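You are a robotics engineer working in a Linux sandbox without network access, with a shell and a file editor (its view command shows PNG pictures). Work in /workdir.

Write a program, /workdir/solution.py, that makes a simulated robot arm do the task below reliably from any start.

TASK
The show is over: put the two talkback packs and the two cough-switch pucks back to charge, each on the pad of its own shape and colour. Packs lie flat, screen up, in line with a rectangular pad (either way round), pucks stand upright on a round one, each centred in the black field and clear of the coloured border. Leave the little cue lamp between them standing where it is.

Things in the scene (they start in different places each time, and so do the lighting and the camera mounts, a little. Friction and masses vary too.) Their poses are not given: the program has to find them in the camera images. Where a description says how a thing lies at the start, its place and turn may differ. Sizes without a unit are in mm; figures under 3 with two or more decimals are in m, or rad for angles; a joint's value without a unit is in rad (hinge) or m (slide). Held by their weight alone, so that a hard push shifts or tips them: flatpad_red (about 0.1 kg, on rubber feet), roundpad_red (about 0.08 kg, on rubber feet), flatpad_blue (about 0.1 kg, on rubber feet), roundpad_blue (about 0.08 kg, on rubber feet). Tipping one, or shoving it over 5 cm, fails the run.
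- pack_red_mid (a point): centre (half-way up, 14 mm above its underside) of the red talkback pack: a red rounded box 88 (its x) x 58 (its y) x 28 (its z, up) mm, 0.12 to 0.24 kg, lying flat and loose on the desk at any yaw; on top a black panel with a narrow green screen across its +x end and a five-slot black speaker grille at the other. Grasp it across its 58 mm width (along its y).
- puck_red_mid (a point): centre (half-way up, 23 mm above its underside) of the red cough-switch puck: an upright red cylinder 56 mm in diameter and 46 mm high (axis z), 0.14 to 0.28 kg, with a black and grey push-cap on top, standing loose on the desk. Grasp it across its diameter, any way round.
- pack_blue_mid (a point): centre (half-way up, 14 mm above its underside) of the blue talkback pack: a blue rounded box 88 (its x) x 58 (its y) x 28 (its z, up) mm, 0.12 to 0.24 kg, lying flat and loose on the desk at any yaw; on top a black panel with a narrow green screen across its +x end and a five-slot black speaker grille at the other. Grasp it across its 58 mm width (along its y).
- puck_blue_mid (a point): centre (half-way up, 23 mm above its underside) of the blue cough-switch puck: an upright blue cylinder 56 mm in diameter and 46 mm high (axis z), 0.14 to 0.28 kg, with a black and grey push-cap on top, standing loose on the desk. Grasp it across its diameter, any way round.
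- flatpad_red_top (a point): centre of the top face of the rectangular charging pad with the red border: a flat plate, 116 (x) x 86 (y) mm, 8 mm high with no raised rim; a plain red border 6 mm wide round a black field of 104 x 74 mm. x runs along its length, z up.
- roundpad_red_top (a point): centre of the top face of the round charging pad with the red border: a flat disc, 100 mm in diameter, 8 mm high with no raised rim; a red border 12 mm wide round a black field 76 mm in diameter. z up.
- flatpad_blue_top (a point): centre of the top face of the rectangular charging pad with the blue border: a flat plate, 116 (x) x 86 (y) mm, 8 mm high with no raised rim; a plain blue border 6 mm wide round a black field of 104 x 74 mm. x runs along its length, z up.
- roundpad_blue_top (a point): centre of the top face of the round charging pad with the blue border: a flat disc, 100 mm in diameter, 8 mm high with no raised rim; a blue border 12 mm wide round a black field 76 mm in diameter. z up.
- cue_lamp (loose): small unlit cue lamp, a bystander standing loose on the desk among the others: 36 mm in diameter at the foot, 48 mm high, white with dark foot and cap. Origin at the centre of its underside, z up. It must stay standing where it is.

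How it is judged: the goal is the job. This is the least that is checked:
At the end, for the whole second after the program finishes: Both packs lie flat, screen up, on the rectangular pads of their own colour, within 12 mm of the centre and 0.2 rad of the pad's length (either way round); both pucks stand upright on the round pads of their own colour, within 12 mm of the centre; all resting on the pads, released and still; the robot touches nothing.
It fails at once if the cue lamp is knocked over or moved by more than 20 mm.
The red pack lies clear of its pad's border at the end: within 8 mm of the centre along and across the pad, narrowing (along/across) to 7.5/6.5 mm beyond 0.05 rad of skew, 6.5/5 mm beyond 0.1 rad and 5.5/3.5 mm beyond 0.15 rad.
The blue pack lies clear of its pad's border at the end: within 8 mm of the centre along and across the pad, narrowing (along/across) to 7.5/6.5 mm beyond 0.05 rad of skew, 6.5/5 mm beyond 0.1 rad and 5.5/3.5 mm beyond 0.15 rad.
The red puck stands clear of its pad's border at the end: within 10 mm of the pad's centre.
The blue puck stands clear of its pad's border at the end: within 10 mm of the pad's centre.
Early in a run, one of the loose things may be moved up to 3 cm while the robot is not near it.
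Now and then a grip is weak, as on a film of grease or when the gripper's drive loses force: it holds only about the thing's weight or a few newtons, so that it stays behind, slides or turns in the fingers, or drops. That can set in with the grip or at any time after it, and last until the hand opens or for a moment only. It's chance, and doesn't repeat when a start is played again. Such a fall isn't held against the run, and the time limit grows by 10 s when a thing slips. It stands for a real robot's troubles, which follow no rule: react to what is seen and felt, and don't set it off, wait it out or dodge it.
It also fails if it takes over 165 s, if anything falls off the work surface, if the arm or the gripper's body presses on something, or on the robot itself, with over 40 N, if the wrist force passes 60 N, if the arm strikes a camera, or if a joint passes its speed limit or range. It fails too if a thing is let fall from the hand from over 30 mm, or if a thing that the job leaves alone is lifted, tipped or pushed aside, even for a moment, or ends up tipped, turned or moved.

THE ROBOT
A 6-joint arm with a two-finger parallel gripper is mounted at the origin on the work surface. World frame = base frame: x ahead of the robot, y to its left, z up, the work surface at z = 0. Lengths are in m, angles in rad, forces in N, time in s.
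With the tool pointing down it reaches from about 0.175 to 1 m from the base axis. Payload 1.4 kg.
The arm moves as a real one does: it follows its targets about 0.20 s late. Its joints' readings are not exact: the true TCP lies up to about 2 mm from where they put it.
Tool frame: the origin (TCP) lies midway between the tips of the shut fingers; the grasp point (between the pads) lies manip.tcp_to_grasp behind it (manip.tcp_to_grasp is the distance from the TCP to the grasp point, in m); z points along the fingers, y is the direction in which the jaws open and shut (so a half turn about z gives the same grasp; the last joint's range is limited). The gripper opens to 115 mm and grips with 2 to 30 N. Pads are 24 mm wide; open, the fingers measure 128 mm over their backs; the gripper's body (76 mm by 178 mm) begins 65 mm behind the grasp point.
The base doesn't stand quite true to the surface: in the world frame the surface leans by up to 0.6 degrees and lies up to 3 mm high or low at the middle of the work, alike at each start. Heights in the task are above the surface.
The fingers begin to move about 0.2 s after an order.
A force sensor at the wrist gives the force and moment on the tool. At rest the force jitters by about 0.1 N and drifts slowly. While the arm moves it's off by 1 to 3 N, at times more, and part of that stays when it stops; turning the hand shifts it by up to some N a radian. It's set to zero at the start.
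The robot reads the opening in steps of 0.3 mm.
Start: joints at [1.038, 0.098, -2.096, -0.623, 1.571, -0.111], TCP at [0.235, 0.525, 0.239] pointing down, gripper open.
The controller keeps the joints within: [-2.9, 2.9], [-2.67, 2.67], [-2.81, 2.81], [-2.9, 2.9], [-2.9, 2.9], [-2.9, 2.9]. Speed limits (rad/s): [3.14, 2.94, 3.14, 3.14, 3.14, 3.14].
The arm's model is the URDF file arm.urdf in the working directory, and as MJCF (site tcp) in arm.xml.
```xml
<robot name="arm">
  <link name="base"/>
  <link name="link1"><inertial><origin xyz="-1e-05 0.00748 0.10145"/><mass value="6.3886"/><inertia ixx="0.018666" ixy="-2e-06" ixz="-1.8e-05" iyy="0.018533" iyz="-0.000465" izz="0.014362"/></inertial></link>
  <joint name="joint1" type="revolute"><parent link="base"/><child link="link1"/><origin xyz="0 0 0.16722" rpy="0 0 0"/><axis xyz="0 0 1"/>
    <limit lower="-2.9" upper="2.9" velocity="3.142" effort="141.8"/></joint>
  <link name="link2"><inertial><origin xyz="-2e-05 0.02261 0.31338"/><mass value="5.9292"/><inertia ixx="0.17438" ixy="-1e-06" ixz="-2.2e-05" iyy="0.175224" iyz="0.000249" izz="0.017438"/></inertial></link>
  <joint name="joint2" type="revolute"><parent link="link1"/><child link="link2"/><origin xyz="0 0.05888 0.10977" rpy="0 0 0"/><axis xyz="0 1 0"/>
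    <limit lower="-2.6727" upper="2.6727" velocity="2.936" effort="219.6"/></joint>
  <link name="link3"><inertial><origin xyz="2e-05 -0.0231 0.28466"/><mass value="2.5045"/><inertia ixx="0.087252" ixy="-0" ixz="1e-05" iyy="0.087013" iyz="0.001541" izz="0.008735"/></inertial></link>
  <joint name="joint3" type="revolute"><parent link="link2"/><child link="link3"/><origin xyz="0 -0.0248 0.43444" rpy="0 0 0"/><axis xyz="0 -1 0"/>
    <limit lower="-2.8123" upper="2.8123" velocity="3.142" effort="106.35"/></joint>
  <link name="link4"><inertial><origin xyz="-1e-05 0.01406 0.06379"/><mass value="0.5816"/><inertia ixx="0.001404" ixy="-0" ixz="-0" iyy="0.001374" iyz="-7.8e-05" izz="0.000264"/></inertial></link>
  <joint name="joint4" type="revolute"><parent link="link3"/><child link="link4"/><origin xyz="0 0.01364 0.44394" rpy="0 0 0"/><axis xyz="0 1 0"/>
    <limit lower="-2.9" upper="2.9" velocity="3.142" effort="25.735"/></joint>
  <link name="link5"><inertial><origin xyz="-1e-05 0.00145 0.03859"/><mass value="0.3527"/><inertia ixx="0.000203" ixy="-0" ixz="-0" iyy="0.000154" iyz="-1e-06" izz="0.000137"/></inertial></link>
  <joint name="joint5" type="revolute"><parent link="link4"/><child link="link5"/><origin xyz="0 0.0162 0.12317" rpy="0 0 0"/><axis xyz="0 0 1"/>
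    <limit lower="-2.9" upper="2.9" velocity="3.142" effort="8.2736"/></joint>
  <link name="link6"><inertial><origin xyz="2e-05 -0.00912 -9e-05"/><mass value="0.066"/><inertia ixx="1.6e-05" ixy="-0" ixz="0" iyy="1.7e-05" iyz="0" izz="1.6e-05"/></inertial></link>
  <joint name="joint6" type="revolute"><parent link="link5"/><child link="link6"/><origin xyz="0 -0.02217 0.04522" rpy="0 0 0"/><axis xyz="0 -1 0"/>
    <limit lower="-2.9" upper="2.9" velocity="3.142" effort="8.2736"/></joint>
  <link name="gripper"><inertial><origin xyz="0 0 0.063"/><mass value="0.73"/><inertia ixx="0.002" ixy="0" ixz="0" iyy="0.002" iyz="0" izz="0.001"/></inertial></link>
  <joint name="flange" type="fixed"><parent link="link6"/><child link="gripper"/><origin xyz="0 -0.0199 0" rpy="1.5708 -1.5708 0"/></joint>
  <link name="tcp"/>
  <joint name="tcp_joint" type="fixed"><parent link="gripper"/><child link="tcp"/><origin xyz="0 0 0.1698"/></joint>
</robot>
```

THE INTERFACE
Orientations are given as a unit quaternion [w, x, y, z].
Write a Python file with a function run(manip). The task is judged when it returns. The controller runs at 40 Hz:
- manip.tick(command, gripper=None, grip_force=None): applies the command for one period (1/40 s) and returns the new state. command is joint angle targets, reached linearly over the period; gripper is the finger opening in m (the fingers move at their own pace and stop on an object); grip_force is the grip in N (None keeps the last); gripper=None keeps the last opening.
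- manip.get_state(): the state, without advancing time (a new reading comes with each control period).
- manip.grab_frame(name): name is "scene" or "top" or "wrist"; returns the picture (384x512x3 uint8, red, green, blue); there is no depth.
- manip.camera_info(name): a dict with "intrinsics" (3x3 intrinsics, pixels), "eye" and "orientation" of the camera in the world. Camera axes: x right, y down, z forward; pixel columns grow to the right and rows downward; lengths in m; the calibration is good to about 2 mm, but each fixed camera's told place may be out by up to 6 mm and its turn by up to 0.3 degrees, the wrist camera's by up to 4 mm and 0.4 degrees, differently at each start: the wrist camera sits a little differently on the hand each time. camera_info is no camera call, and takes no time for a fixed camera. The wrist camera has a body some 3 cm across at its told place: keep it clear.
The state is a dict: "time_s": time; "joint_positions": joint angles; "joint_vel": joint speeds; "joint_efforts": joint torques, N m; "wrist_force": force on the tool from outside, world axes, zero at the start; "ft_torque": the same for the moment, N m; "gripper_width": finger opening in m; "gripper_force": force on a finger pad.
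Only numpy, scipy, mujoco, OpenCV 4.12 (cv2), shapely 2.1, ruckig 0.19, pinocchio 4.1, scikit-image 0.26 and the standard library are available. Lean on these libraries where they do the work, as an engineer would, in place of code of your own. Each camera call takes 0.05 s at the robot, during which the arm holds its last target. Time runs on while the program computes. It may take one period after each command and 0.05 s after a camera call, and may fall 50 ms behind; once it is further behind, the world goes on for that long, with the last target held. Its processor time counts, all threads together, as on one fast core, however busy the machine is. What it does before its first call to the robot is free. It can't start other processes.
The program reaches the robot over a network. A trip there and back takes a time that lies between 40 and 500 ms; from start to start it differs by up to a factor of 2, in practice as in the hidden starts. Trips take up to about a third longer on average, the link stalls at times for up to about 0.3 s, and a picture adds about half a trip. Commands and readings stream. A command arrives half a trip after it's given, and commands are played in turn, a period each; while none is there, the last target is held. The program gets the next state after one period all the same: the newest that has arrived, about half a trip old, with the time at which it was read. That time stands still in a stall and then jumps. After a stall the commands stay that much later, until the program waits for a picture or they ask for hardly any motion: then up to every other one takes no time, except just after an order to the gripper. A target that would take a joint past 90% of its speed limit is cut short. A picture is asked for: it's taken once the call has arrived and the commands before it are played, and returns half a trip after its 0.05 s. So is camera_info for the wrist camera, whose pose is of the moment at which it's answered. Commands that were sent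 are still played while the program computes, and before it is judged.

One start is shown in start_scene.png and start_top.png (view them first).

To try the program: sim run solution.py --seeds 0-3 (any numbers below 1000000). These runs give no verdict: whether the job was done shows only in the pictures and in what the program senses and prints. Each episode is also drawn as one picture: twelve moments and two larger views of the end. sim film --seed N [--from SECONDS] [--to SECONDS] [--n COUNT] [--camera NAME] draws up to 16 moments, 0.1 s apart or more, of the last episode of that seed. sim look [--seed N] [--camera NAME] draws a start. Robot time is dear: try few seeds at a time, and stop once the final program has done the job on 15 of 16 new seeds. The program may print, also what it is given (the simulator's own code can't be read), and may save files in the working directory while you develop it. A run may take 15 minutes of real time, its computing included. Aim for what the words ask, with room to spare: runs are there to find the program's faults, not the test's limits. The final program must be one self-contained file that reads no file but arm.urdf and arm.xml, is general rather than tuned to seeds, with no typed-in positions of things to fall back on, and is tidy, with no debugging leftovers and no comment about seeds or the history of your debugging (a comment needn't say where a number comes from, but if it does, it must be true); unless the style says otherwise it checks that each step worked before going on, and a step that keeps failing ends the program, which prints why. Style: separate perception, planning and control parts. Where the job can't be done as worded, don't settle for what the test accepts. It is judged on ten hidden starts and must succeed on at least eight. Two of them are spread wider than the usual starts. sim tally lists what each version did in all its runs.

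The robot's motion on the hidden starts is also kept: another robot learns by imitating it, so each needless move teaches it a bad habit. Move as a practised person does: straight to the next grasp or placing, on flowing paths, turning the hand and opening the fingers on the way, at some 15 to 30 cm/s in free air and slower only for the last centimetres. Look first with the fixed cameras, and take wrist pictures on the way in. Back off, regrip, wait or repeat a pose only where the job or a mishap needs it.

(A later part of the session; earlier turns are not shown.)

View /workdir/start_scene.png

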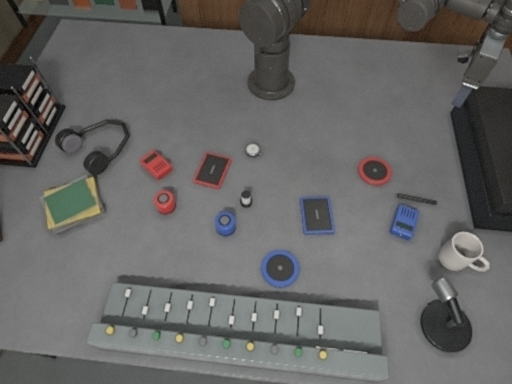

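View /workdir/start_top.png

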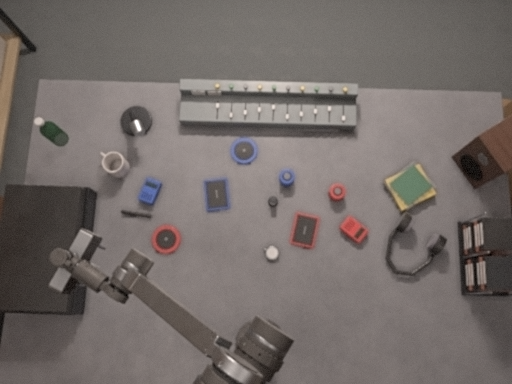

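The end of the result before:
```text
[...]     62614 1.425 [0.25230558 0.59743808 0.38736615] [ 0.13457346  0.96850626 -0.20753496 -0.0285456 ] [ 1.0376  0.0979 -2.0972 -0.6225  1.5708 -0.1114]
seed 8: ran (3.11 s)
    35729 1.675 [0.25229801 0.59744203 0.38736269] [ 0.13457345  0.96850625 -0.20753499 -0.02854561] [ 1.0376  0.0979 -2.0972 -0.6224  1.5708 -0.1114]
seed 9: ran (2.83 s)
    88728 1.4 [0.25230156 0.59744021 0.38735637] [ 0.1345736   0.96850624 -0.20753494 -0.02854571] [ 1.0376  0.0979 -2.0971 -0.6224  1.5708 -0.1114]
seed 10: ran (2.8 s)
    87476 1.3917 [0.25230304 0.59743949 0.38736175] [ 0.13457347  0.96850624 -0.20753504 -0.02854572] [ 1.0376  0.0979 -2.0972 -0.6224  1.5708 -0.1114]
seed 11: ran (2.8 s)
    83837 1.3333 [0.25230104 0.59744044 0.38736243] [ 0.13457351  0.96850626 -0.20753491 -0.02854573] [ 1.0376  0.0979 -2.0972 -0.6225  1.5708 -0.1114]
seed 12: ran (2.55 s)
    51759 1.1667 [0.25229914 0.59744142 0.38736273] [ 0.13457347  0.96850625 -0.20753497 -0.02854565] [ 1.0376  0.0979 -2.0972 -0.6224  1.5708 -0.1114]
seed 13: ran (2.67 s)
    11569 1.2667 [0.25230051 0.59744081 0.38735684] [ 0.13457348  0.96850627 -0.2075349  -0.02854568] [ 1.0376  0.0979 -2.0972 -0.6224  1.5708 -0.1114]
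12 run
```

```bash
cd /workdir; i=2; for k in 44971 88432 41213 11446 57686 62614 35729 88728 87476 83837 51759 11569; do mv data/probe_$k.pkl data/s$i.pkl; i=$((i+1)); done; mv data/probe_21463.pkl data/s0.pkl; mv data/probe_69416.pkl data/s1.pkl
cat > t1.py <<'E'
import cv2,numpy as np,pickle,glob
from scipy.spatial.transform import Rotation as Ro
rows=[]
for k in range(14):
    d=pickle.load(open(f'data/s{k}.pkl','rb'));r=[]
    for n in('top',):
        im,c=d[n];R=Ro.from_quat(c['orientation'],scalar_first=True).as_matrix()
        s=0.002
        A=np.array([[0,s,0.15],[s,0,-0.6],[0,0,0.02]]);A[:,2]-=c['eye']
        w=cv2.warpPerspective(im,c['intrinsics']@R.T@A,(600,330),flags=cv2.WARP_INVERSE_MAP|cv2.INTER_CUBIC)
        f=w/np.median(w.reshape(-1,3),0)
        for nm,a,b in(('red',0,2),('blue',2,0)):
            m=((f[...,a]-np.maximum(f[...,1],f[...,b]))>0.2).astype(np.uint8)
            for ct in cv2.findContours(m,0,1)[0]:
                if cv2.contourArea(ct)>300 and k<2:
                    (u,v),(a_,b_),t=cv2.minAreaRect(ct);print(k,nm,round(.15+v*s,3),round(-.6+u*s,3),a_*2,b_*2,t)
        rows.append(w[...,::-1])
rows.append(rows[0]*0)
cv2.imwrite('m.png',np.vstack([np.hstack(rows[i:i+3]) for i in range(0,15,3)]))
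W=[pickle.load(open(f'data/s{k}.pkl','rb'))['wrist'][0][...,::-1] for k in range(12)]
cv2.imwrite('m2.png',np.vstack([np.hstack(W[i:i+3]) for i in range(0,12,3)]))
E
python t1.py
```

View /workdir/m.png

View /workdir/m2.png

```text
0 red 0.634 0.067 68.0 62.0 90.0
0 red 0.65 -0.276 67.59310150146484 101.3896484375 21.801406860351562
0 red 0.638 0.299 104.0 106.0 90.0
0 red 0.514 -0.147 90.35348510742188 118.75505065917969 4.763641834259033
0 blue 0.524 0.008 63.13810348510742 91.77374267578125 77.90524291992188
0 blue 0.377 -0.198 54.0 52.0 90.0
0 blue 0.36 0.322 90.1216812133789 93.16474914550781 69.44395446777344
1 red 0.693 -0.135 106.0 106.0 90.0
1 red 0.516 -0.368 60.81117630004883 70.71067810058594 45.0
1 red 0.447 0.025 68.78282165527344 99.84603118896484 56.3099365234375
1 red 0.341 0.329 93.02899169921875 123.16981506347656 13.706960678100586
1 blue 0.615 0.273 94.10382080078125 67.90996551513672 14.03624439239502
1 blue 0.59 -0.007 100.0 98.0 90.0
1 blue 0.346 -0.359 53.740108489990234 60.81117630004883 45.0
```

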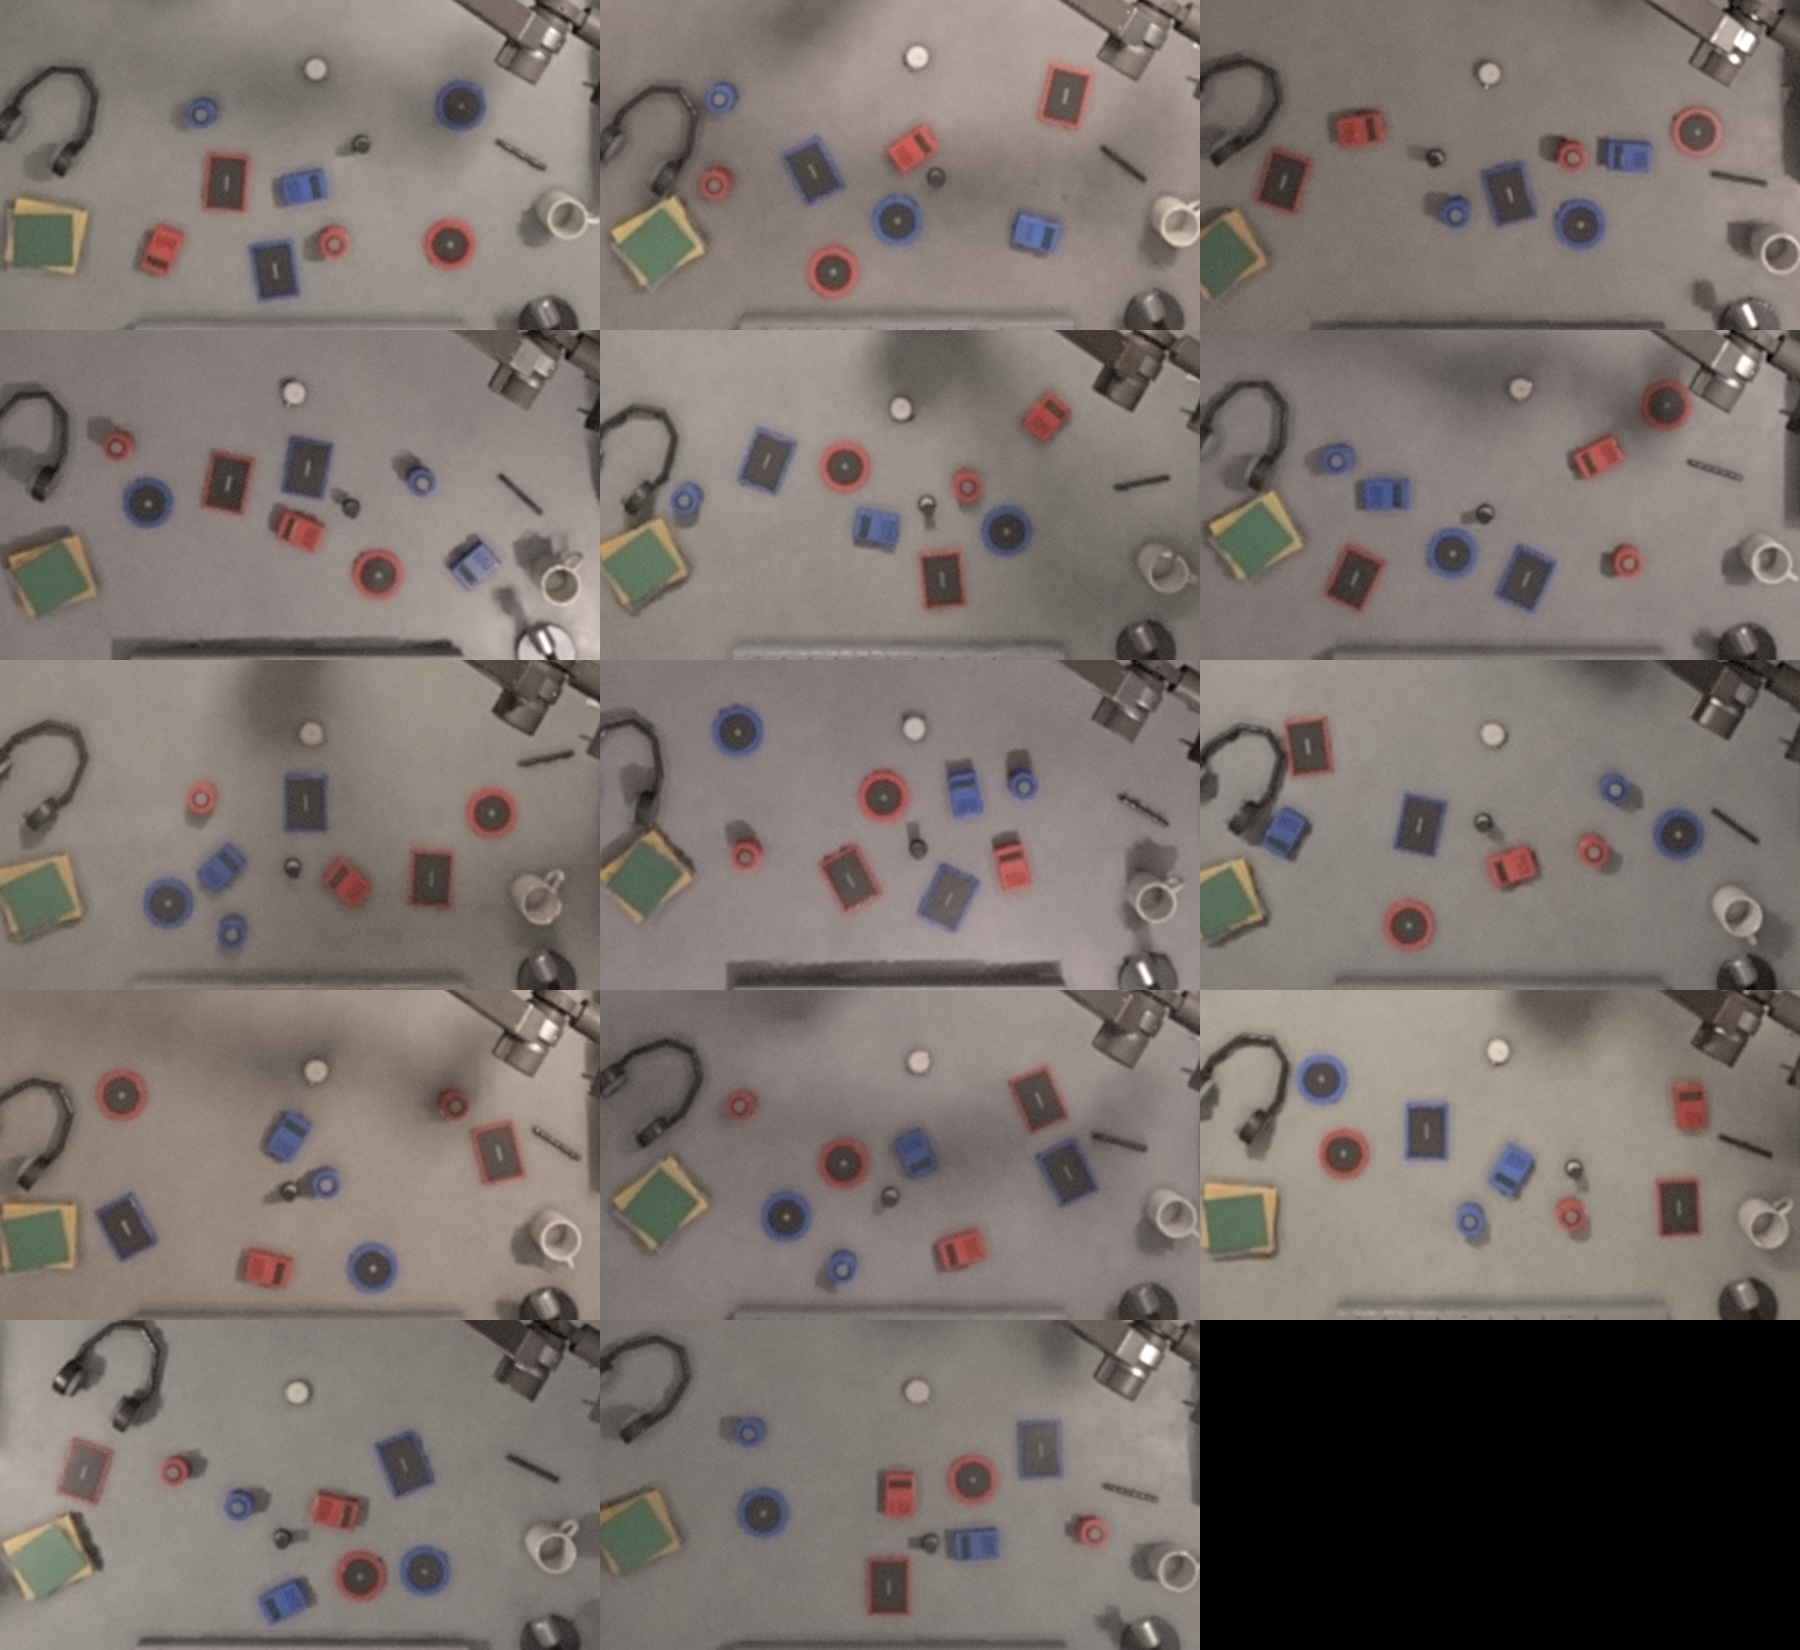

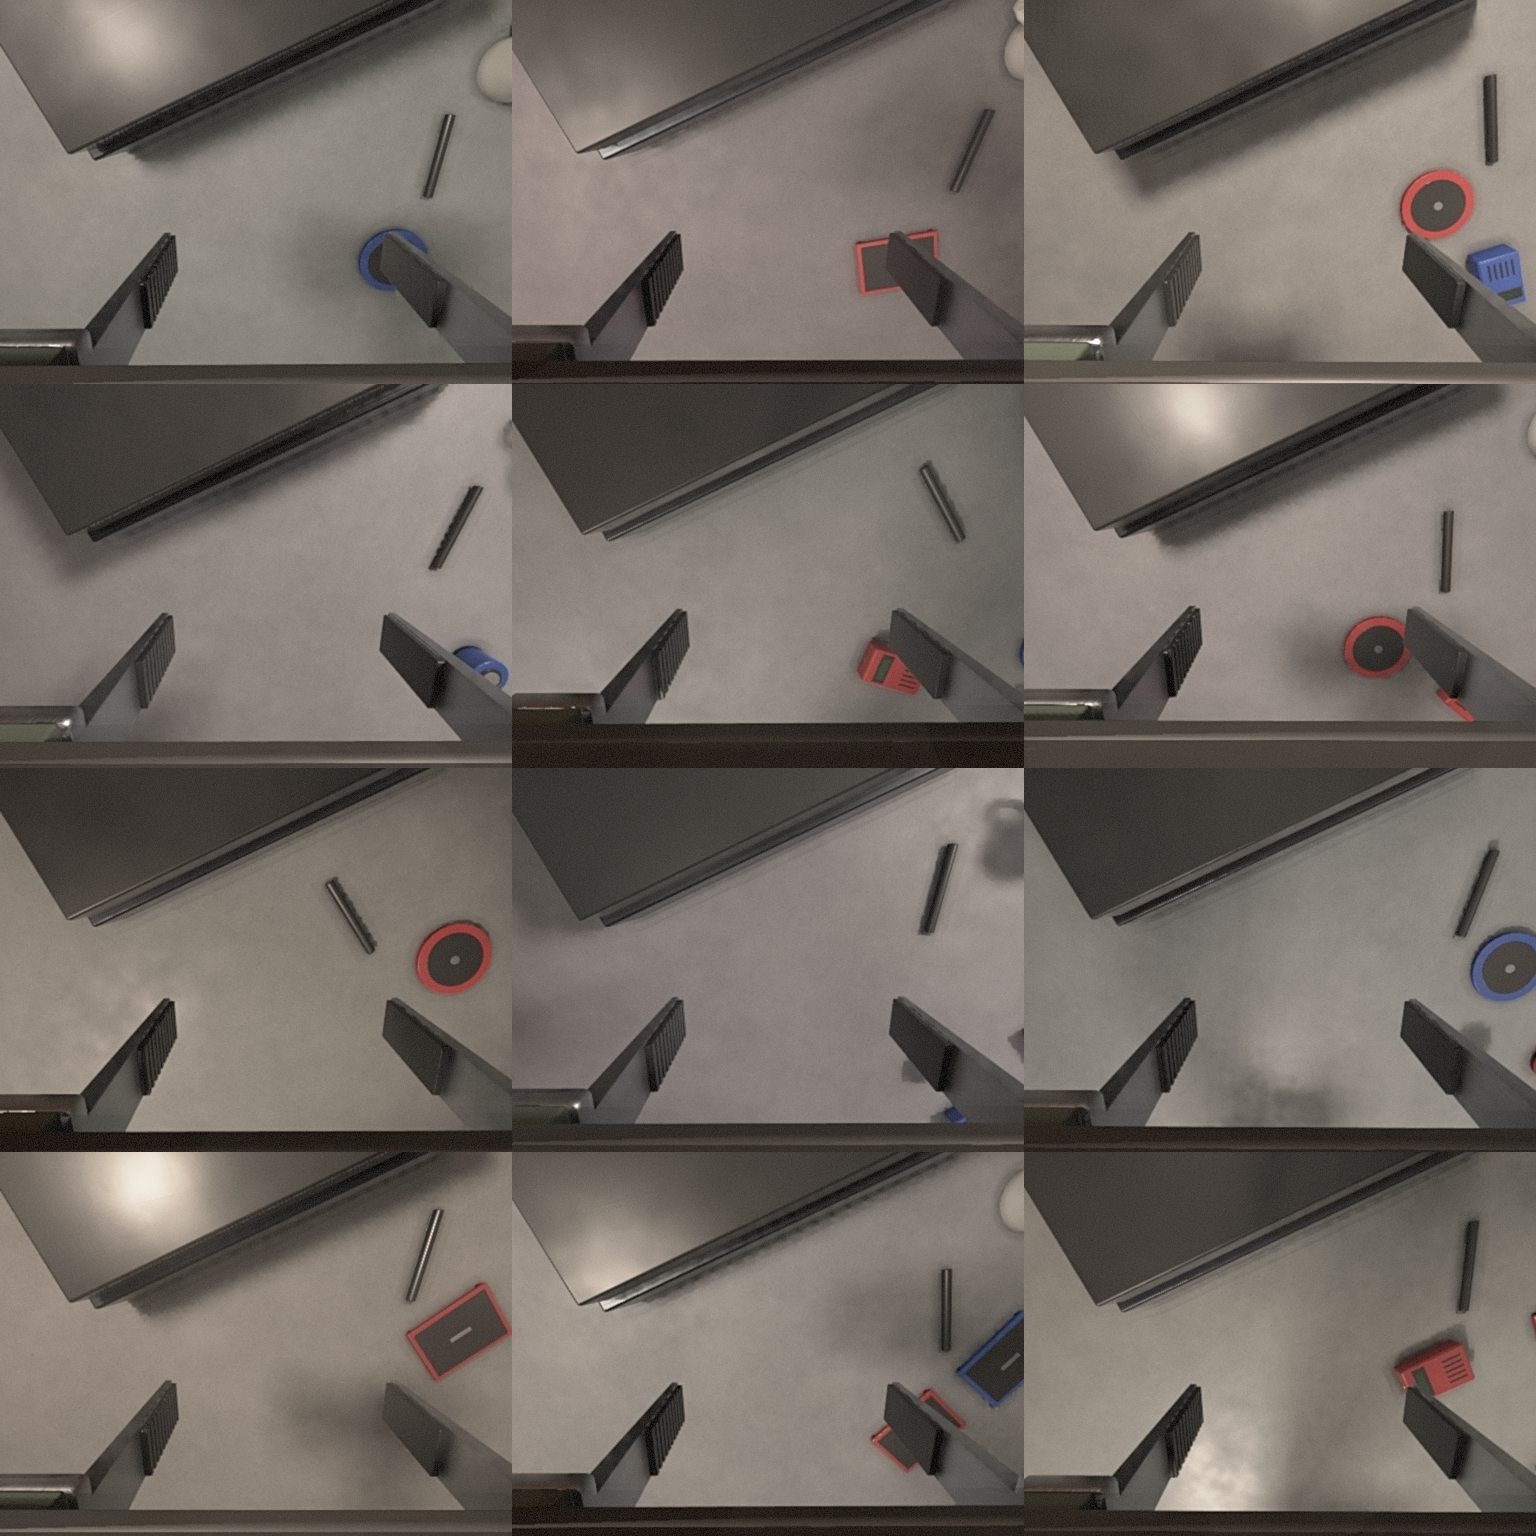

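```bash
cd /workdir; cat > probe2.py <<'E'
import numpy as np, pickle, mujoco
from scipy.spatial.transform import Rotation as Ro
m=mujoco.MjModel.from_xml_path('arm.xml');D=mujoco.MjData(m)
def fk(q):
    D.qpos[:]=q;mujoco.mj_kinematics(m,D);return D.site_xpos[0].copy(),D.site_xmat[0].reshape(3,3).copy()
def ik(x,q):
    c,s=np.cos(x[3]),np.sin(x[3]);R=np.array([[c,s,0],[s,-c,0],[0,0,-1]]);J=np.zeros((6,6))
    for i in range(3):
        p,T=fk(q);mujoco.mj_comPos(m,D);mujoco.mj_jacSite(m,D,J[:3],J[3:],0)
        q=q+np.linalg.solve(J,np.r_[x[:3]-p,Ro.from_matrix(R@T.T).as_rotvec()])
    return q
def run(manip):
    L=[];P=[]
    S={'q':manip.get_state()['joint_positions']};p,T=fk(S['q']);S['x']=np.r_[p,np.arctan2(T[1,0],T[0,0])]
    def tick(g=None):
        L.append((S['q'].copy(),manip.tick(S['q'],g,25),g))
    def go(x,T,g=None,guard=False):
        x=np.array(x);x0=S['x'];n=int(T*40);f0=manip.get_state()['wrist_force'][2]
        for i in range(1,n+1):
            u=i/n;s=u if guard else u**3*(10-15*u+6*u*u);S['x']=x0+s*(x-x0);S['q']=ik(S['x'],S['q']);tick(g if i==1 else None)
            if guard and L[-1][1]['wrist_force'][2]-f0>2.5:break
    def wait(n,g=None):
        for i in range(n):tick(g if i==0 else None)
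    def pic(tag):
        a=manip.grab_frame('wrist');sa=manip.get_state()
        b=manip.grab_frame('wrist');c=manip.camera_info('wrist');P.append((tag,a,sa,b,c,manip.get_state(),len(L)))
    def job(a,b,zg,zh):
        go([a[0],a[1],0.11,a[2]],2.4,0.085);pic('hover')
        go([a[0],a[1],zg,a[2]],1.2);wait(35,0.0);pic('grasp')
        go([a[0],a[1],0.11,a[2]],0.8);go([b[0],b[1],zh,b[2]],2.4);pic('pad')
        go([b[0],b[1],zg+0.016,b[2]],1.0);wait(10);go([b[0],b[1],zg+0.002,b[2]],1.4,guard=True);wait(25);wait(25,0.08)
        go([b[0],b[1],0.11,b[2]],1.0);pic('done')
    job((0.615,0.271,1.32),(0.503,-0.187,0.47),0.007,0.11)
    go([0.46,0.04,0.11,0.0],2);pic('lamp')
    job((0.345,-0.357,-1.3),(0.594,-0.012,0.0),0.014,0.11)
    pickle.dump((L,P),open('data/explore.pkl','wb'))
E
sim run probe2.py --seeds 1; cat > t2.py <<'E'
from probe2 import *
import cv2
np.set_printoptions(precision=4,suppress=True,linewidth=160)
L,P=pickle.load(open('data/explore.pkl','rb'))
for tag,a,sa,b,c,s,n in P:
    p,T=fk(s['joint_positions']);print(tag,n,p,(p-fk(L[n-1][0])[0])*1e3,(fk(sa['joint_positions'])[0]-p)*1e3,T.T@(c['eye']-p),Ro.from_matrix(T.T@Ro.from_quat(c['orientation'],scalar_first=True).as_matrix()).as_rotvec(),s['gripper_width'],s['wrist_force'])
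W=[p[3][...,::-1] for p in P]
cv2.imwrite('m.png',np.vstack([np.hstack(W[i:i+3]) for i in range(0,9,3)]))
for i in list(range(60,L and P[3][6],3)):
    q,s,g=L[i];print(i,round(s['time_s'],3),fk(q)[0],fk(s['joint_positions'])[0],s['wrist_force'].round(1),round(s['gripper_width'],4),round(s['gripper_force'],1))
E
python t2.py
```

View /workdir/m.png

```text
seed 1: ran (35.34 s, 0.05 s of it while the program computed)
  peaks (forces smoothed over 0.04 s; joint_speed as a share of its limit): {'wrist_N': 24.04, 'joint_speed': 0.26}
seed 1 drawn, picture: /workdir/pics/film_15_1.png
1 run
hover 96 [0.6149 0.2712 0.1101] [-0.1328  0.1531  0.1269] [-1.5943  0.9942  0.5431] [ 0.0738 -0.0144 -0.1498] [-0.2158 -0.2147  1.5605] 0.084972 [0.1609 0.7182 0.0161]
grasp 179 [0.6159 0.2712 0.0083] [0.935  0.2432 1.2931] [ 0.0106 -0.0042  0.0218] [ 0.0738 -0.0143 -0.1498] [-0.2158 -0.2146  1.5605] 0.057909 [-1.114  -0.1308  6.4296]
pad 307 [ 0.503  -0.1868  0.11  ] [ 0.0256  0.1802 -0.0074] [0.481  2.0766 0.1133] [ 0.0739 -0.0143 -0.1498] [-0.2158 -0.2146  1.5605] 0.057909 [-1.9894 -0.354  -1.9246]
done 480 [ 0.5029 -0.187   0.1097] [-0.1116  0.0276 -0.3202] [ 0.3724 -0.2145 -1.1228] [ 0.0738 -0.0143 -0.1498] [-0.2158 -0.2147  1.5605] 0.08002500000000001 [-1.9489 -0.708   0.0486]
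lamp 560 [0.46   0.0399 0.11  ] [ 0.0256 -0.1426 -0.0085] [ 0.2458 -1.1638  0.0953] [ 0.0738 -0.0144 -0.1498] [-0.2158 -0.2147  1.5605] 0.08002500000000001 [-3.2963  0.0587 -0.0183]
hover 656 [ 0.345  -0.3569  0.11  ] [ 0.0173  0.0975 -0.0051] [0.4712 1.7137 0.0405] [ 0.0739 -0.0144 -0.1498] [-0.2158 -0.2146  1.5604] 0.084972 [-4.6098  3.2517 -0.07  ]
grasp 739 [ 0.3455 -0.3576  0.0149] [ 0.5112 -0.6181  0.9037] [-0.0062 -0.0066  0.0027] [ 0.0739 -0.0144 -0.1498] [-0.2158 -0.2146  1.5605] 0.054999000000000006 [-5.8034  5.0663  6.388 ]
pad 867 [ 0.5939 -0.0121  0.11  ] [-0.0797 -0.1326  0.0013] [-1.0172 -1.2753 -0.0889] [ 0.0739 -0.0144 -0.1498] [-0.2158 -0.2146  1.5605] 0.054999000000000006 [-3.0167 -0.0991 -2.6141]
done 1059 [ 0.5939 -0.012   0.1096] [-0.1169  0.0498 -0.3799] [ 0.5313 -0.0621 -1.473 ] [ 0.0739 -0.0143 -0.1498] [-0.2158 -0.2147  1.5605] 0.08002500000000001 [-3.3784 -0.1465 -0.1002]
60 1.417 [0.5169 0.3363 0.143 ] [0.3954 0.4174 0.1838] [ 0.7  0.4 -0.1] 0.085 0.0
63 1.517 [0.5353 0.3241 0.1368] [0.4243 0.3981 0.1739] [ 0.4 -0.2  0.4] 0.085 0.0
66 1.583 [0.552  0.313  0.1312] [0.4438 0.3852 0.1675] [-0.   1.3 -0.9] 0.085 0.0
69 1.65 [0.5669 0.303  0.1262] [0.463  0.3724 0.161 ] [-0.2  1.5 -0.4] 0.085 0.0
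72 1.742 [0.5797 0.2945 0.1219] [0.4885 0.3553 0.1523] [-0.4  0.5 -0.7] 0.085 0.0
75 1.825 [0.5905 0.2873 0.1182] [0.5105 0.3405 0.1447] [0.9 1.  1.1] 0.085 0.0
78 1.867 [0.5991 0.2816 0.1153] [0.5209 0.3334 0.1411] [0.4 0.5 1.9] 0.085 0.0
81 1.925 [0.6056 0.2772 0.1131] [0.5347 0.3241 0.1364] [1.3 0.4 0.3] 0.085 0.0
84 2.042 [0.6102 0.2742 0.1116] [0.5593 0.3074 0.1279] [0.1 0.6 0.1] 0.085 0.0
87 2.125 [0.6131 0.2723 0.1106] [0.5741 0.2973 0.1228] [ 0.2  1.1 -0. ] 0.085 0.0
90 2.183 [0.6145 0.2713 0.1102] [0.583  0.2912 0.1197] [ 1.1  0.7 -0.4] 0.085 0.0
93 2.267 [0.615 0.271 0.11 ] [0.5936 0.2842 0.1162] [1.2 0.3 0.2] 0.085 0.0
96 3.133 [0.615 0.271 0.11 ] [0.6149 0.2711 0.1101] [0.1 0.7 0.1] 0.085 0.0
99 3.217 [0.615  0.271  0.1095] [0.6149 0.2711 0.1101] [0.3 0.7 0. ] 0.085 0.0
102 3.275 [0.615  0.271  0.1075] [0.615 0.271 0.11 ] [ 0.4  0.7 -0.1] 0.085 0.0
105 3.358 [0.615  0.271  0.1034] [0.615 0.271 0.11 ] [ 0.2  0.8 -0. ] 0.085 0.0
108 3.425 [0.615 0.271 0.097] [0.615 0.271 0.11 ] [0.3 0.8 0. ] 0.085 0.0
111 3.5 [0.615  0.271  0.0884] [0.6151 0.271  0.1099] [ 0.3  0.8 -0.1] 0.085 0.0
114 3.583 [0.615 0.271 0.078] [0.6153 0.2711 0.1093] [ 0.4  0.8 -0.2] 0.085 0.0
117 3.658 [0.615  0.271  0.0665] [0.6157 0.2713 0.1076] [ 0.3  0.6 -0.1] 0.085 0.0
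120 3.725 [0.615  0.271  0.0545] [0.6161 0.2714 0.1045] [ 0.9  0.9 -0.1] 0.085 0.0
123 3.817 [0.615  0.271  0.0427] [0.6161 0.2714 0.0971] [0.9 0.7 0.1] 0.085 0.0
126 3.883 [0.615  0.271  0.0319] [0.6158 0.2713 0.0893] [0.3 0.4 0.3] 0.085 0.0
129 3.958 [0.615  0.271  0.0227] [0.6154 0.2711 0.079 ] [-0.1  0.5 -0.8] 0.085 0.0
132 4.017 [0.615  0.271  0.0155] [0.6152 0.2711 0.0702] [ 0.2  0.8 -0.3] 0.085 0.0
135 4.1 [0.615  0.271  0.0107] [0.6149 0.271  0.0572] [ 0.3  0.7 -0.1] 0.085 0.0
138 4.175 [0.615 0.271 0.008] [0.6143 0.2708 0.0453] [0.6 0.4 0.1] 0.085 0.0
141 4.25 [0.615  0.271  0.0071] [0.6138 0.2706 0.0343] [ 0.4 -0.  -0.4] 0.085 0.0
144 4.333 [0.615 0.271 0.007] [0.6139 0.2707 0.0243] [0.2 0.3 0.2] 0.085 0.0
147 4.4 [0.615 0.271 0.007] [0.6142 0.2707 0.0182] [0.4 0.6 0.3] 0.085 0.0
150 4.483 [0.615 0.271 0.007] [0.6145 0.2708 0.0128] [ 0.5  0.5 -0.1] 0.085 0.0
153 4.558 [0.615 0.271 0.007] [0.6147 0.2709 0.0101] [ 0.7  0.6 -0.1] 0.085 0.0
156 4.633 [0.615 0.271 0.007] [0.615  0.271  0.0089] [0.7 0.5 0. ] 0.085 0.0
159 4.7 [0.615 0.271 0.007] [0.6152 0.2711 0.0085] [ 0.4  0.4 -0. ] 0.0847 0.0
162 4.758 [0.615 0.271 0.007] [0.6153 0.2711 0.0084] [0.5 0.5 0.2] 0.0797 0.0
165 4.867 [0.615 0.271 0.007] [0.6156 0.2711 0.0084] [1.2 0.2 0.9] 0.064 0.2
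168 4.933 [0.615 0.271 0.007] [0.6157 0.2711 0.0083] [-0.9  0.3  4.4] 0.0579 24.9
171 4.983 [0.615 0.271 0.007] [0.6158 0.2712 0.0083] [-0.8 -0.2  4.3] 0.0579 24.9
174 5.083 [0.615 0.271 0.007] [0.6159 0.2712 0.0083] [-1.1 -0.   6. ] 0.0579 24.9
177 5.15 [0.615 0.271 0.007] [0.6159 0.2712 0.0083] [-1.  -0.1  6.4] 0.0579 24.9
180 6.025 [0.615  0.271  0.0072] [0.6159 0.2712 0.0083] [-1.1 -0.1  6.3] 0.0579 24.9
183 6.1 [0.615  0.271  0.0101] [0.6159 0.2712 0.0083] [-1.1 -0.1  6.5] 0.0579 24.9
186 6.192 [0.615  0.271  0.0177] [0.6159 0.2712 0.0083] [-1.  -0.1  6.4] 0.0579 24.9
189 6.258 [0.615  0.271  0.0302] [0.6159 0.2712 0.0083] [-1.1 -0.1  6.4] 0.0579 24.9
192 6.333 [0.615  0.271  0.0466] [0.6159 0.2712 0.0083] [-1.2  0.   6.4] 0.0579 24.9
195 6.408 [0.615  0.271  0.0645] [0.6156 0.2711 0.0084] [ 0.9  0.9 -0.6] 0.0579 24.9
198 6.483 [0.615  0.271  0.0817] [0.6139 0.2706 0.01  ] [ 0.7  0.3 -3.3] 0.0579 24.9
201 6.558 [0.615  0.271  0.0957] [0.6132 0.2703 0.0168] [ 0.2  1.1 -2.9] 0.0579 24.9
204 6.642 [0.615 0.271 0.105] [0.6137 0.2705 0.0306] [ 0.3  0.3 -2.5] 0.0579 24.9
207 6.708 [0.615  0.271  0.1093] [0.6145 0.2707 0.0444] [-0.5 -0.7 -1.3] 0.0579 24.9
210 6.783 [0.615 0.271 0.11 ] [0.6152 0.271  0.0612] [-0.3  1.  -2.4] 0.0579 24.9
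213 6.817 [0.615  0.2709 0.11  ] [0.6154 0.2711 0.0687] [ 0.4  0.9 -3. ] 0.0579 24.9
216 6.925 [0.6148 0.27   0.11  ] [0.6155 0.2711 0.0899] [-0.2  0.9 -1.5] 0.0579 24.9
219 7.017 [0.6142 0.2677 0.11  ] [0.6158 0.2712 0.1023] [ 0.4  0.2 -1.3] 0.0579 24.9
222 7.083 [0.6132 0.2636 0.11  ] [0.6159 0.2712 0.1068] [ 0.4  0.5 -1.2] 0.0579 24.9
225 7.158 [0.6117 0.2574 0.11  ] [0.6153 0.271  0.1082] [ 0.1  0.9 -1.8] 0.0579 24.9
228 7.233 [0.6095 0.2487 0.11  ] [0.6149 0.2704 0.1081] [ 0.4  0.4 -2.1] 0.0579 24.9
231 7.3 [0.6068 0.2374 0.11  ] [0.6146 0.2694 0.108 ] [ 0.4  0.4 -2.2] 0.0579 24.9
234 7.35 [0.6034 0.2236 0.11  ] [0.6142 0.2681 0.108 ] [ 0.1  0.5 -1.8] 0.0579 24.9
237 7.45 [0.5994 0.2073 0.11  ] [0.6127 0.2634 0.1082] [ 0.5  1.1 -1.6] 0.0579 24.9
240 7.508 [0.5948 0.1886 0.11  ] [0.6118 0.259  0.1087] [ 0.4  0.4 -1.5] 0.0579 24.9
243 7.583 [0.5897 0.1677 0.11  ] [0.6101 0.2514 0.1092] [ 0.3  1.  -1.9] 0.0579 24.9
246 7.683 [0.5842 0.145  0.11  ] [0.6069 0.2374 0.1096] [ 0.4 -0.1 -1.6] 0.0579 24.9
249 7.758 [0.5782 0.1206 0.11  ] [0.6037 0.224  0.1098] [ 0.5 -0.2 -0.6] 0.0579 24.9
252 7.825 [0.572  0.0951 0.11  ] [0.6004 0.2101 0.1099] [-0.5  1.8 -0.8] 0.0579 24.9
255 7.9 [0.5655 0.0688 0.11  ] [0.5961 0.1923 0.1099] [-0.1  0.5 -1.6] 0.0579 24.9
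258 7.983 [0.559 0.042 0.11 ] [0.591  0.1709 0.11  ] [-0.3  0.6 -1. ] 0.0579 24.9
261 8.05 [0.5525 0.0152 0.11  ] [0.5865 0.1522 0.1101] [-0.8  1.5 -2.8] 0.0579 24.9
264 8.142 [ 0.546  -0.0111  0.11  ] [0.5798 0.1239 0.1101] [ 0.   0.5 -1.4] 0.0579 24.9
267 8.192 [ 0.5398 -0.0366  0.11  ] [0.5758 0.1076 0.1102] [-0.2  1.3 -2.7] 0.0579 24.9
270 8.283 [ 0.5338 -0.061   0.11  ] [0.5682 0.0764 0.1102] [-1.2  0.6 -1.2] 0.0579 24.9
273 8.342 [ 0.5283 -0.0837  0.11  ] [0.5632 0.056  0.1102] [-0.8 -0.8 -2.3] 0.0579 24.9
276 8.442 [ 0.5232 -0.1046  0.11  ] [0.5546 0.0209 0.1103] [-0.9 -0.2 -2.2] 0.0579 24.9
279 8.508 [ 0.5186 -0.1233  0.11  ] [ 0.5489 -0.0022  0.1103] [-0.6 -0.4 -2.3] 0.0579 24.9
282 8.583 [ 0.5146 -0.1396  0.11  ] [ 0.5426 -0.0276  0.1104] [-0.9  0.4 -2.3] 0.0579 24.9
285 8.658 [ 0.5112 -0.1534  0.11  ] [ 0.5366 -0.0519  0.1104] [-1.9 -0.2 -2.5] 0.0579 24.9
288 8.742 [ 0.5085 -0.1647  0.11  ] [ 0.5302 -0.0772  0.1104] [-1.2 -1.2 -2.5] 0.0579 24.9
291 8.808 [ 0.5063 -0.1734  0.11  ] [ 0.5255 -0.096   0.1104] [-0.9 -1.2 -2. ] 0.0579 24.9
294 8.867 [ 0.5048 -0.1796  0.11  ] [ 0.5217 -0.1111  0.1103] [-2.  -1.4 -2.1] 0.0579 24.9
297 8.917 [ 0.5038 -0.1837  0.11  ] [ 0.5187 -0.123   0.1103] [-2.7 -0.4 -2.4] 0.0579 24.9
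300 8.992 [ 0.5032 -0.186   0.11  ] [ 0.5146 -0.1389  0.1103] [-1.7 -1.2 -2.1] 0.0579 24.9
303 9.108 [ 0.503  -0.1869  0.11  ] [ 0.509  -0.1586  0.1105] [-2.3 -1.2 -1.9] 0.0579 24.9
306 9.183 [ 0.503 -0.187  0.11 ] [ 0.5068 -0.1682  0.1108] [-1.8 -0.5 -1.7] 0.0579 24.9
309 10.067 [ 0.503  -0.187   0.1097] [ 0.503  -0.1869  0.11  ] [-2.  -0.3 -1.9] 0.0579 24.9
312 10.125 [ 0.503  -0.187   0.1077] [ 0.503  -0.1869  0.11  ] [-2.  -0.4 -1.7] 0.0579 24.9
315 10.2 [ 0.503  -0.187   0.1031] [ 0.503 -0.187  0.11 ] [-1.9 -0.5 -1.7] 0.0579 24.9
318 10.292 [ 0.503  -0.187   0.0958] [ 0.503 -0.187  0.11 ] [-1.8 -0.5 -1.8] 0.0579 24.9
321 10.358 [ 0.503  -0.187   0.0861] [ 0.5029 -0.187   0.1097] [-1.8 -0.5 -1.6] 0.0579 24.9
324 10.433 [ 0.503  -0.187   0.0746] [ 0.5032 -0.1871  0.109 ] [-1.9 -0.3 -1.2] 0.0579 24.9
327 10.525 [ 0.503  -0.187   0.0624] [ 0.504  -0.1875  0.1063] [-1.9 -0.7 -1.4] 0.0579 24.9
330 10.6 [ 0.503  -0.187   0.0506] [ 0.5043 -0.1877  0.1014] [-1.  -0.4 -1.6] 0.0579 24.9
333 10.625 [ 0.503  -0.187   0.0402] [ 0.5043 -0.1876  0.0991] [-1.1 -0.9 -2.1] 0.0579 24.9
336 10.733 [ 0.503 -0.187  0.032] [ 0.5038 -0.1874  0.0859] [-2.1 -0.6 -1.8] 0.0579 24.9
339 10.825 [ 0.503  -0.187   0.0265] [ 0.5034 -0.1872  0.0722] [-2.3  0.4 -1.4] 0.0579 24.9
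342 10.875 [ 0.503  -0.187   0.0237] [ 0.5033 -0.1871  0.0644] [-2.1 -0.5 -1.7] 0.0579 24.9
345 10.958 [ 0.503 -0.187  0.023] [ 0.5026 -0.1868  0.0515] [-1.8 -0.3 -1. ] 0.0579 24.9
348 11.025 [ 0.503 -0.187  0.023] [ 0.5018 -0.1864  0.0422] [-2.5 -0.7 -2.1] 0.0579 24.9
351 11.117 [ 0.503 -0.187  0.023] [ 0.5013 -0.1861  0.0321] [-1.8 -0.5 -2.3] 0.0579 24.9
354 11.183 [ 0.503 -0.187  0.023] [ 0.5014 -0.1862  0.0274] [-2.  -0.3 -2. ] 0.0579 24.9
357 11.242 [ 0.503  -0.187   0.0228] [ 0.5018 -0.1864  0.0252] [-2.  -0.4 -2.2] 0.0579 24.9
360 11.35 [ 0.503 -0.187  0.022] [ 0.5028 -0.1869  0.0242] [-1.7 -0.3 -2. ] 0.0579 24.9
363 11.417 [ 0.503  -0.187   0.0212] [ 0.5032 -0.1871  0.0243] [-1.7 -0.5 -1.9] 0.0579 24.9
366 11.492 [ 0.503  -0.187   0.0205] [ 0.5034 -0.1872  0.0244] [-1.7 -0.6 -1.8] 0.0579 24.9
369 11.533 [ 0.503  -0.187   0.0198] [ 0.5035 -0.1872  0.0244] [-1.7 -0.8 -1.7] 0.0579 24.9
372 11.625 [ 0.503 -0.187  0.019] [ 0.5034 -0.1872  0.0237] [-1.9 -0.7 -1.9] 0.0579 24.9
375 11.725 [ 0.503  -0.187   0.0183] [ 0.5033 -0.1871  0.0225] [-1.9 -0.8 -1.9] 0.0579 24.9
378 11.792 [ 0.503  -0.187   0.0175] [ 0.5032 -0.1871  0.0216] [-1.9 -0.5 -2. ] 0.0579 24.9
381 11.867 [ 0.503  -0.187   0.0167] [ 0.503  -0.187   0.0207] [-2.1 -0.7 -1.8] 0.0579 24.9
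384 11.925 [ 0.503 -0.187  0.016] [ 0.503 -0.187  0.02 ] [-1.8 -0.7 -1.8] 0.0579 24.9
387 12.017 [ 0.503  -0.187   0.0153] [ 0.503  -0.187   0.0191] [-1.5 -0.8 -1.9] 0.0579 24.9
390 12.075 [ 0.503  -0.187   0.0148] [ 0.5033 -0.1871  0.0188] [-2.5  0.   2.6] 0.0579 24.9
393 12.167 [ 0.503  -0.187   0.0148] [ 0.504  -0.1875  0.0187] [-3.8  0.9  7.3] 0.0579 24.9
396 12.242 [ 0.503  -0.187   0.0148] [ 0.5046 -0.1879  0.0186] [-4.7  1.5 11. ] 0.0579 24.9
399 12.317 [ 0.503  -0.187   0.0148] [ 0.5053 -0.1882  0.0186] [-6.3  1.5 16.3] 0.0579 24.9
402 12.367 [ 0.503  -0.187   0.0148] [ 0.5057 -0.1884  0.0186] [-7.   1.7 19.3] 0.0579 25.0
405 12.475 [ 0.503  -0.187   0.0148] [ 0.5062 -0.1886  0.0186] [-7.3  1.7 21.9] 0.0579 25.0
408 12.542 [ 0.503  -0.187   0.0148] [ 0.5063 -0.1887  0.0185] [-8.3  2.1 22.7] 0.0579 25.0
411 12.575 [ 0.503  -0.187   0.0148] [ 0.5063 -0.1887  0.0185] [-9.1  2.5 24.2] 0.0579 25.0
414 12.692 [ 0.503  -0.187   0.0148] [ 0.5064 -0.1887  0.0186] [-8.4  2.3 23.5] 0.0579 25.0
417 12.775 [ 0.503  -0.187   0.0148] [ 0.5064 -0.1887  0.0185] [-8.4  2.3 23.4] 0.0579 25.0
420 12.833 [ 0.503  -0.187   0.0148] [ 0.5064 -0.1887  0.0185] [-8.5  2.3 23.4] 0.0579 25.0
423 12.917 [ 0.503  -0.187   0.0148] [ 0.5064 -0.1887  0.0186] [-8.5  2.3 23.4] 0.0579 25.0
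426 12.983 [ 0.503  -0.187   0.0148] [ 0.5064 -0.1887  0.0185] [-8.4  2.3 23.3] 0.0579 25.0
429 13.05 [ 0.503  -0.187   0.0148] [ 0.5064 -0.1887  0.0185] [-8.5  2.3 23.4] 0.0579 25.0
432 13.133 [ 0.503  -0.187   0.0148] [ 0.5053 -0.1882  0.0173] [-1.5 -0.4  0.8] 0.0623 0.0
435 13.217 [ 0.503  -0.187   0.0148] [ 0.5043 -0.1877  0.0158] [-1.8 -0.6  0.3] 0.0739 0.0
438 13.292 [ 0.503  -0.187   0.0148] [ 0.5038 -0.1875  0.0151] [-1.7 -0.2  0.1] 0.0789 0.0
441 13.367 [ 0.503  -0.187   0.0149] [ 0.5034 -0.1873  0.0148] [-1.6 -0.4  0.3] 0.0797 0.0
444 13.45 [ 0.503  -0.187   0.0163] [ 0.5033 -0.1872  0.0147] [-1.7 -0.6  0.3] 0.08 0.0
447 13.5 [ 0.503  -0.187   0.0203] [ 0.5032 -0.1871  0.0146] [-1.8 -0.4  0.3] 0.08 0.0
450 13.6 [ 0.503  -0.187   0.0273] [ 0.503  -0.1871  0.0146] [-1.6 -0.5  0.2] 0.08 0.0
453 13.667 [ 0.503  -0.187   0.0371] [ 0.5029 -0.187   0.0145] [-1.4 -0.4  0.3] 0.08 0.0
456 13.733 [ 0.503  -0.187   0.0492] [ 0.5025 -0.1868  0.0144] [-1.8 -0.3 -0.2] 0.08 0.0
459 13.783 [ 0.503  -0.187   0.0624] [ 0.5022 -0.1866  0.015 ] [-1.8 -0.6 -0.5] 0.08 0.0
462 13.9 [ 0.503  -0.187   0.0756] [ 0.5019 -0.1865  0.0213] [-1.7 -0.5 -0.6] 0.08 0.0
465 13.958 [ 0.503  -0.187   0.0876] [ 0.5021 -0.1866  0.0272] [-2.1  0.1 -0.1] 0.08 0.0
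468 14.042 [ 0.503  -0.187   0.0975] [ 0.5025 -0.1868  0.0385] [-1.6 -0.9  0.1] 0.08 0.0
471 14.108 [ 0.503  -0.187   0.1045] [ 0.5029 -0.187   0.0489] [-1.6 -0.8  0.1] 0.08 0.0
474 14.192 [ 0.503  -0.187   0.1085] [ 0.5034 -0.1872  0.0621] [-0.8 -0.9  1. ] 0.08 0.0
477 14.267 [ 0.503  -0.187   0.1099] [ 0.5034 -0.1872  0.0737] [-2.  -0.8  0.3] 0.08 0.0
```

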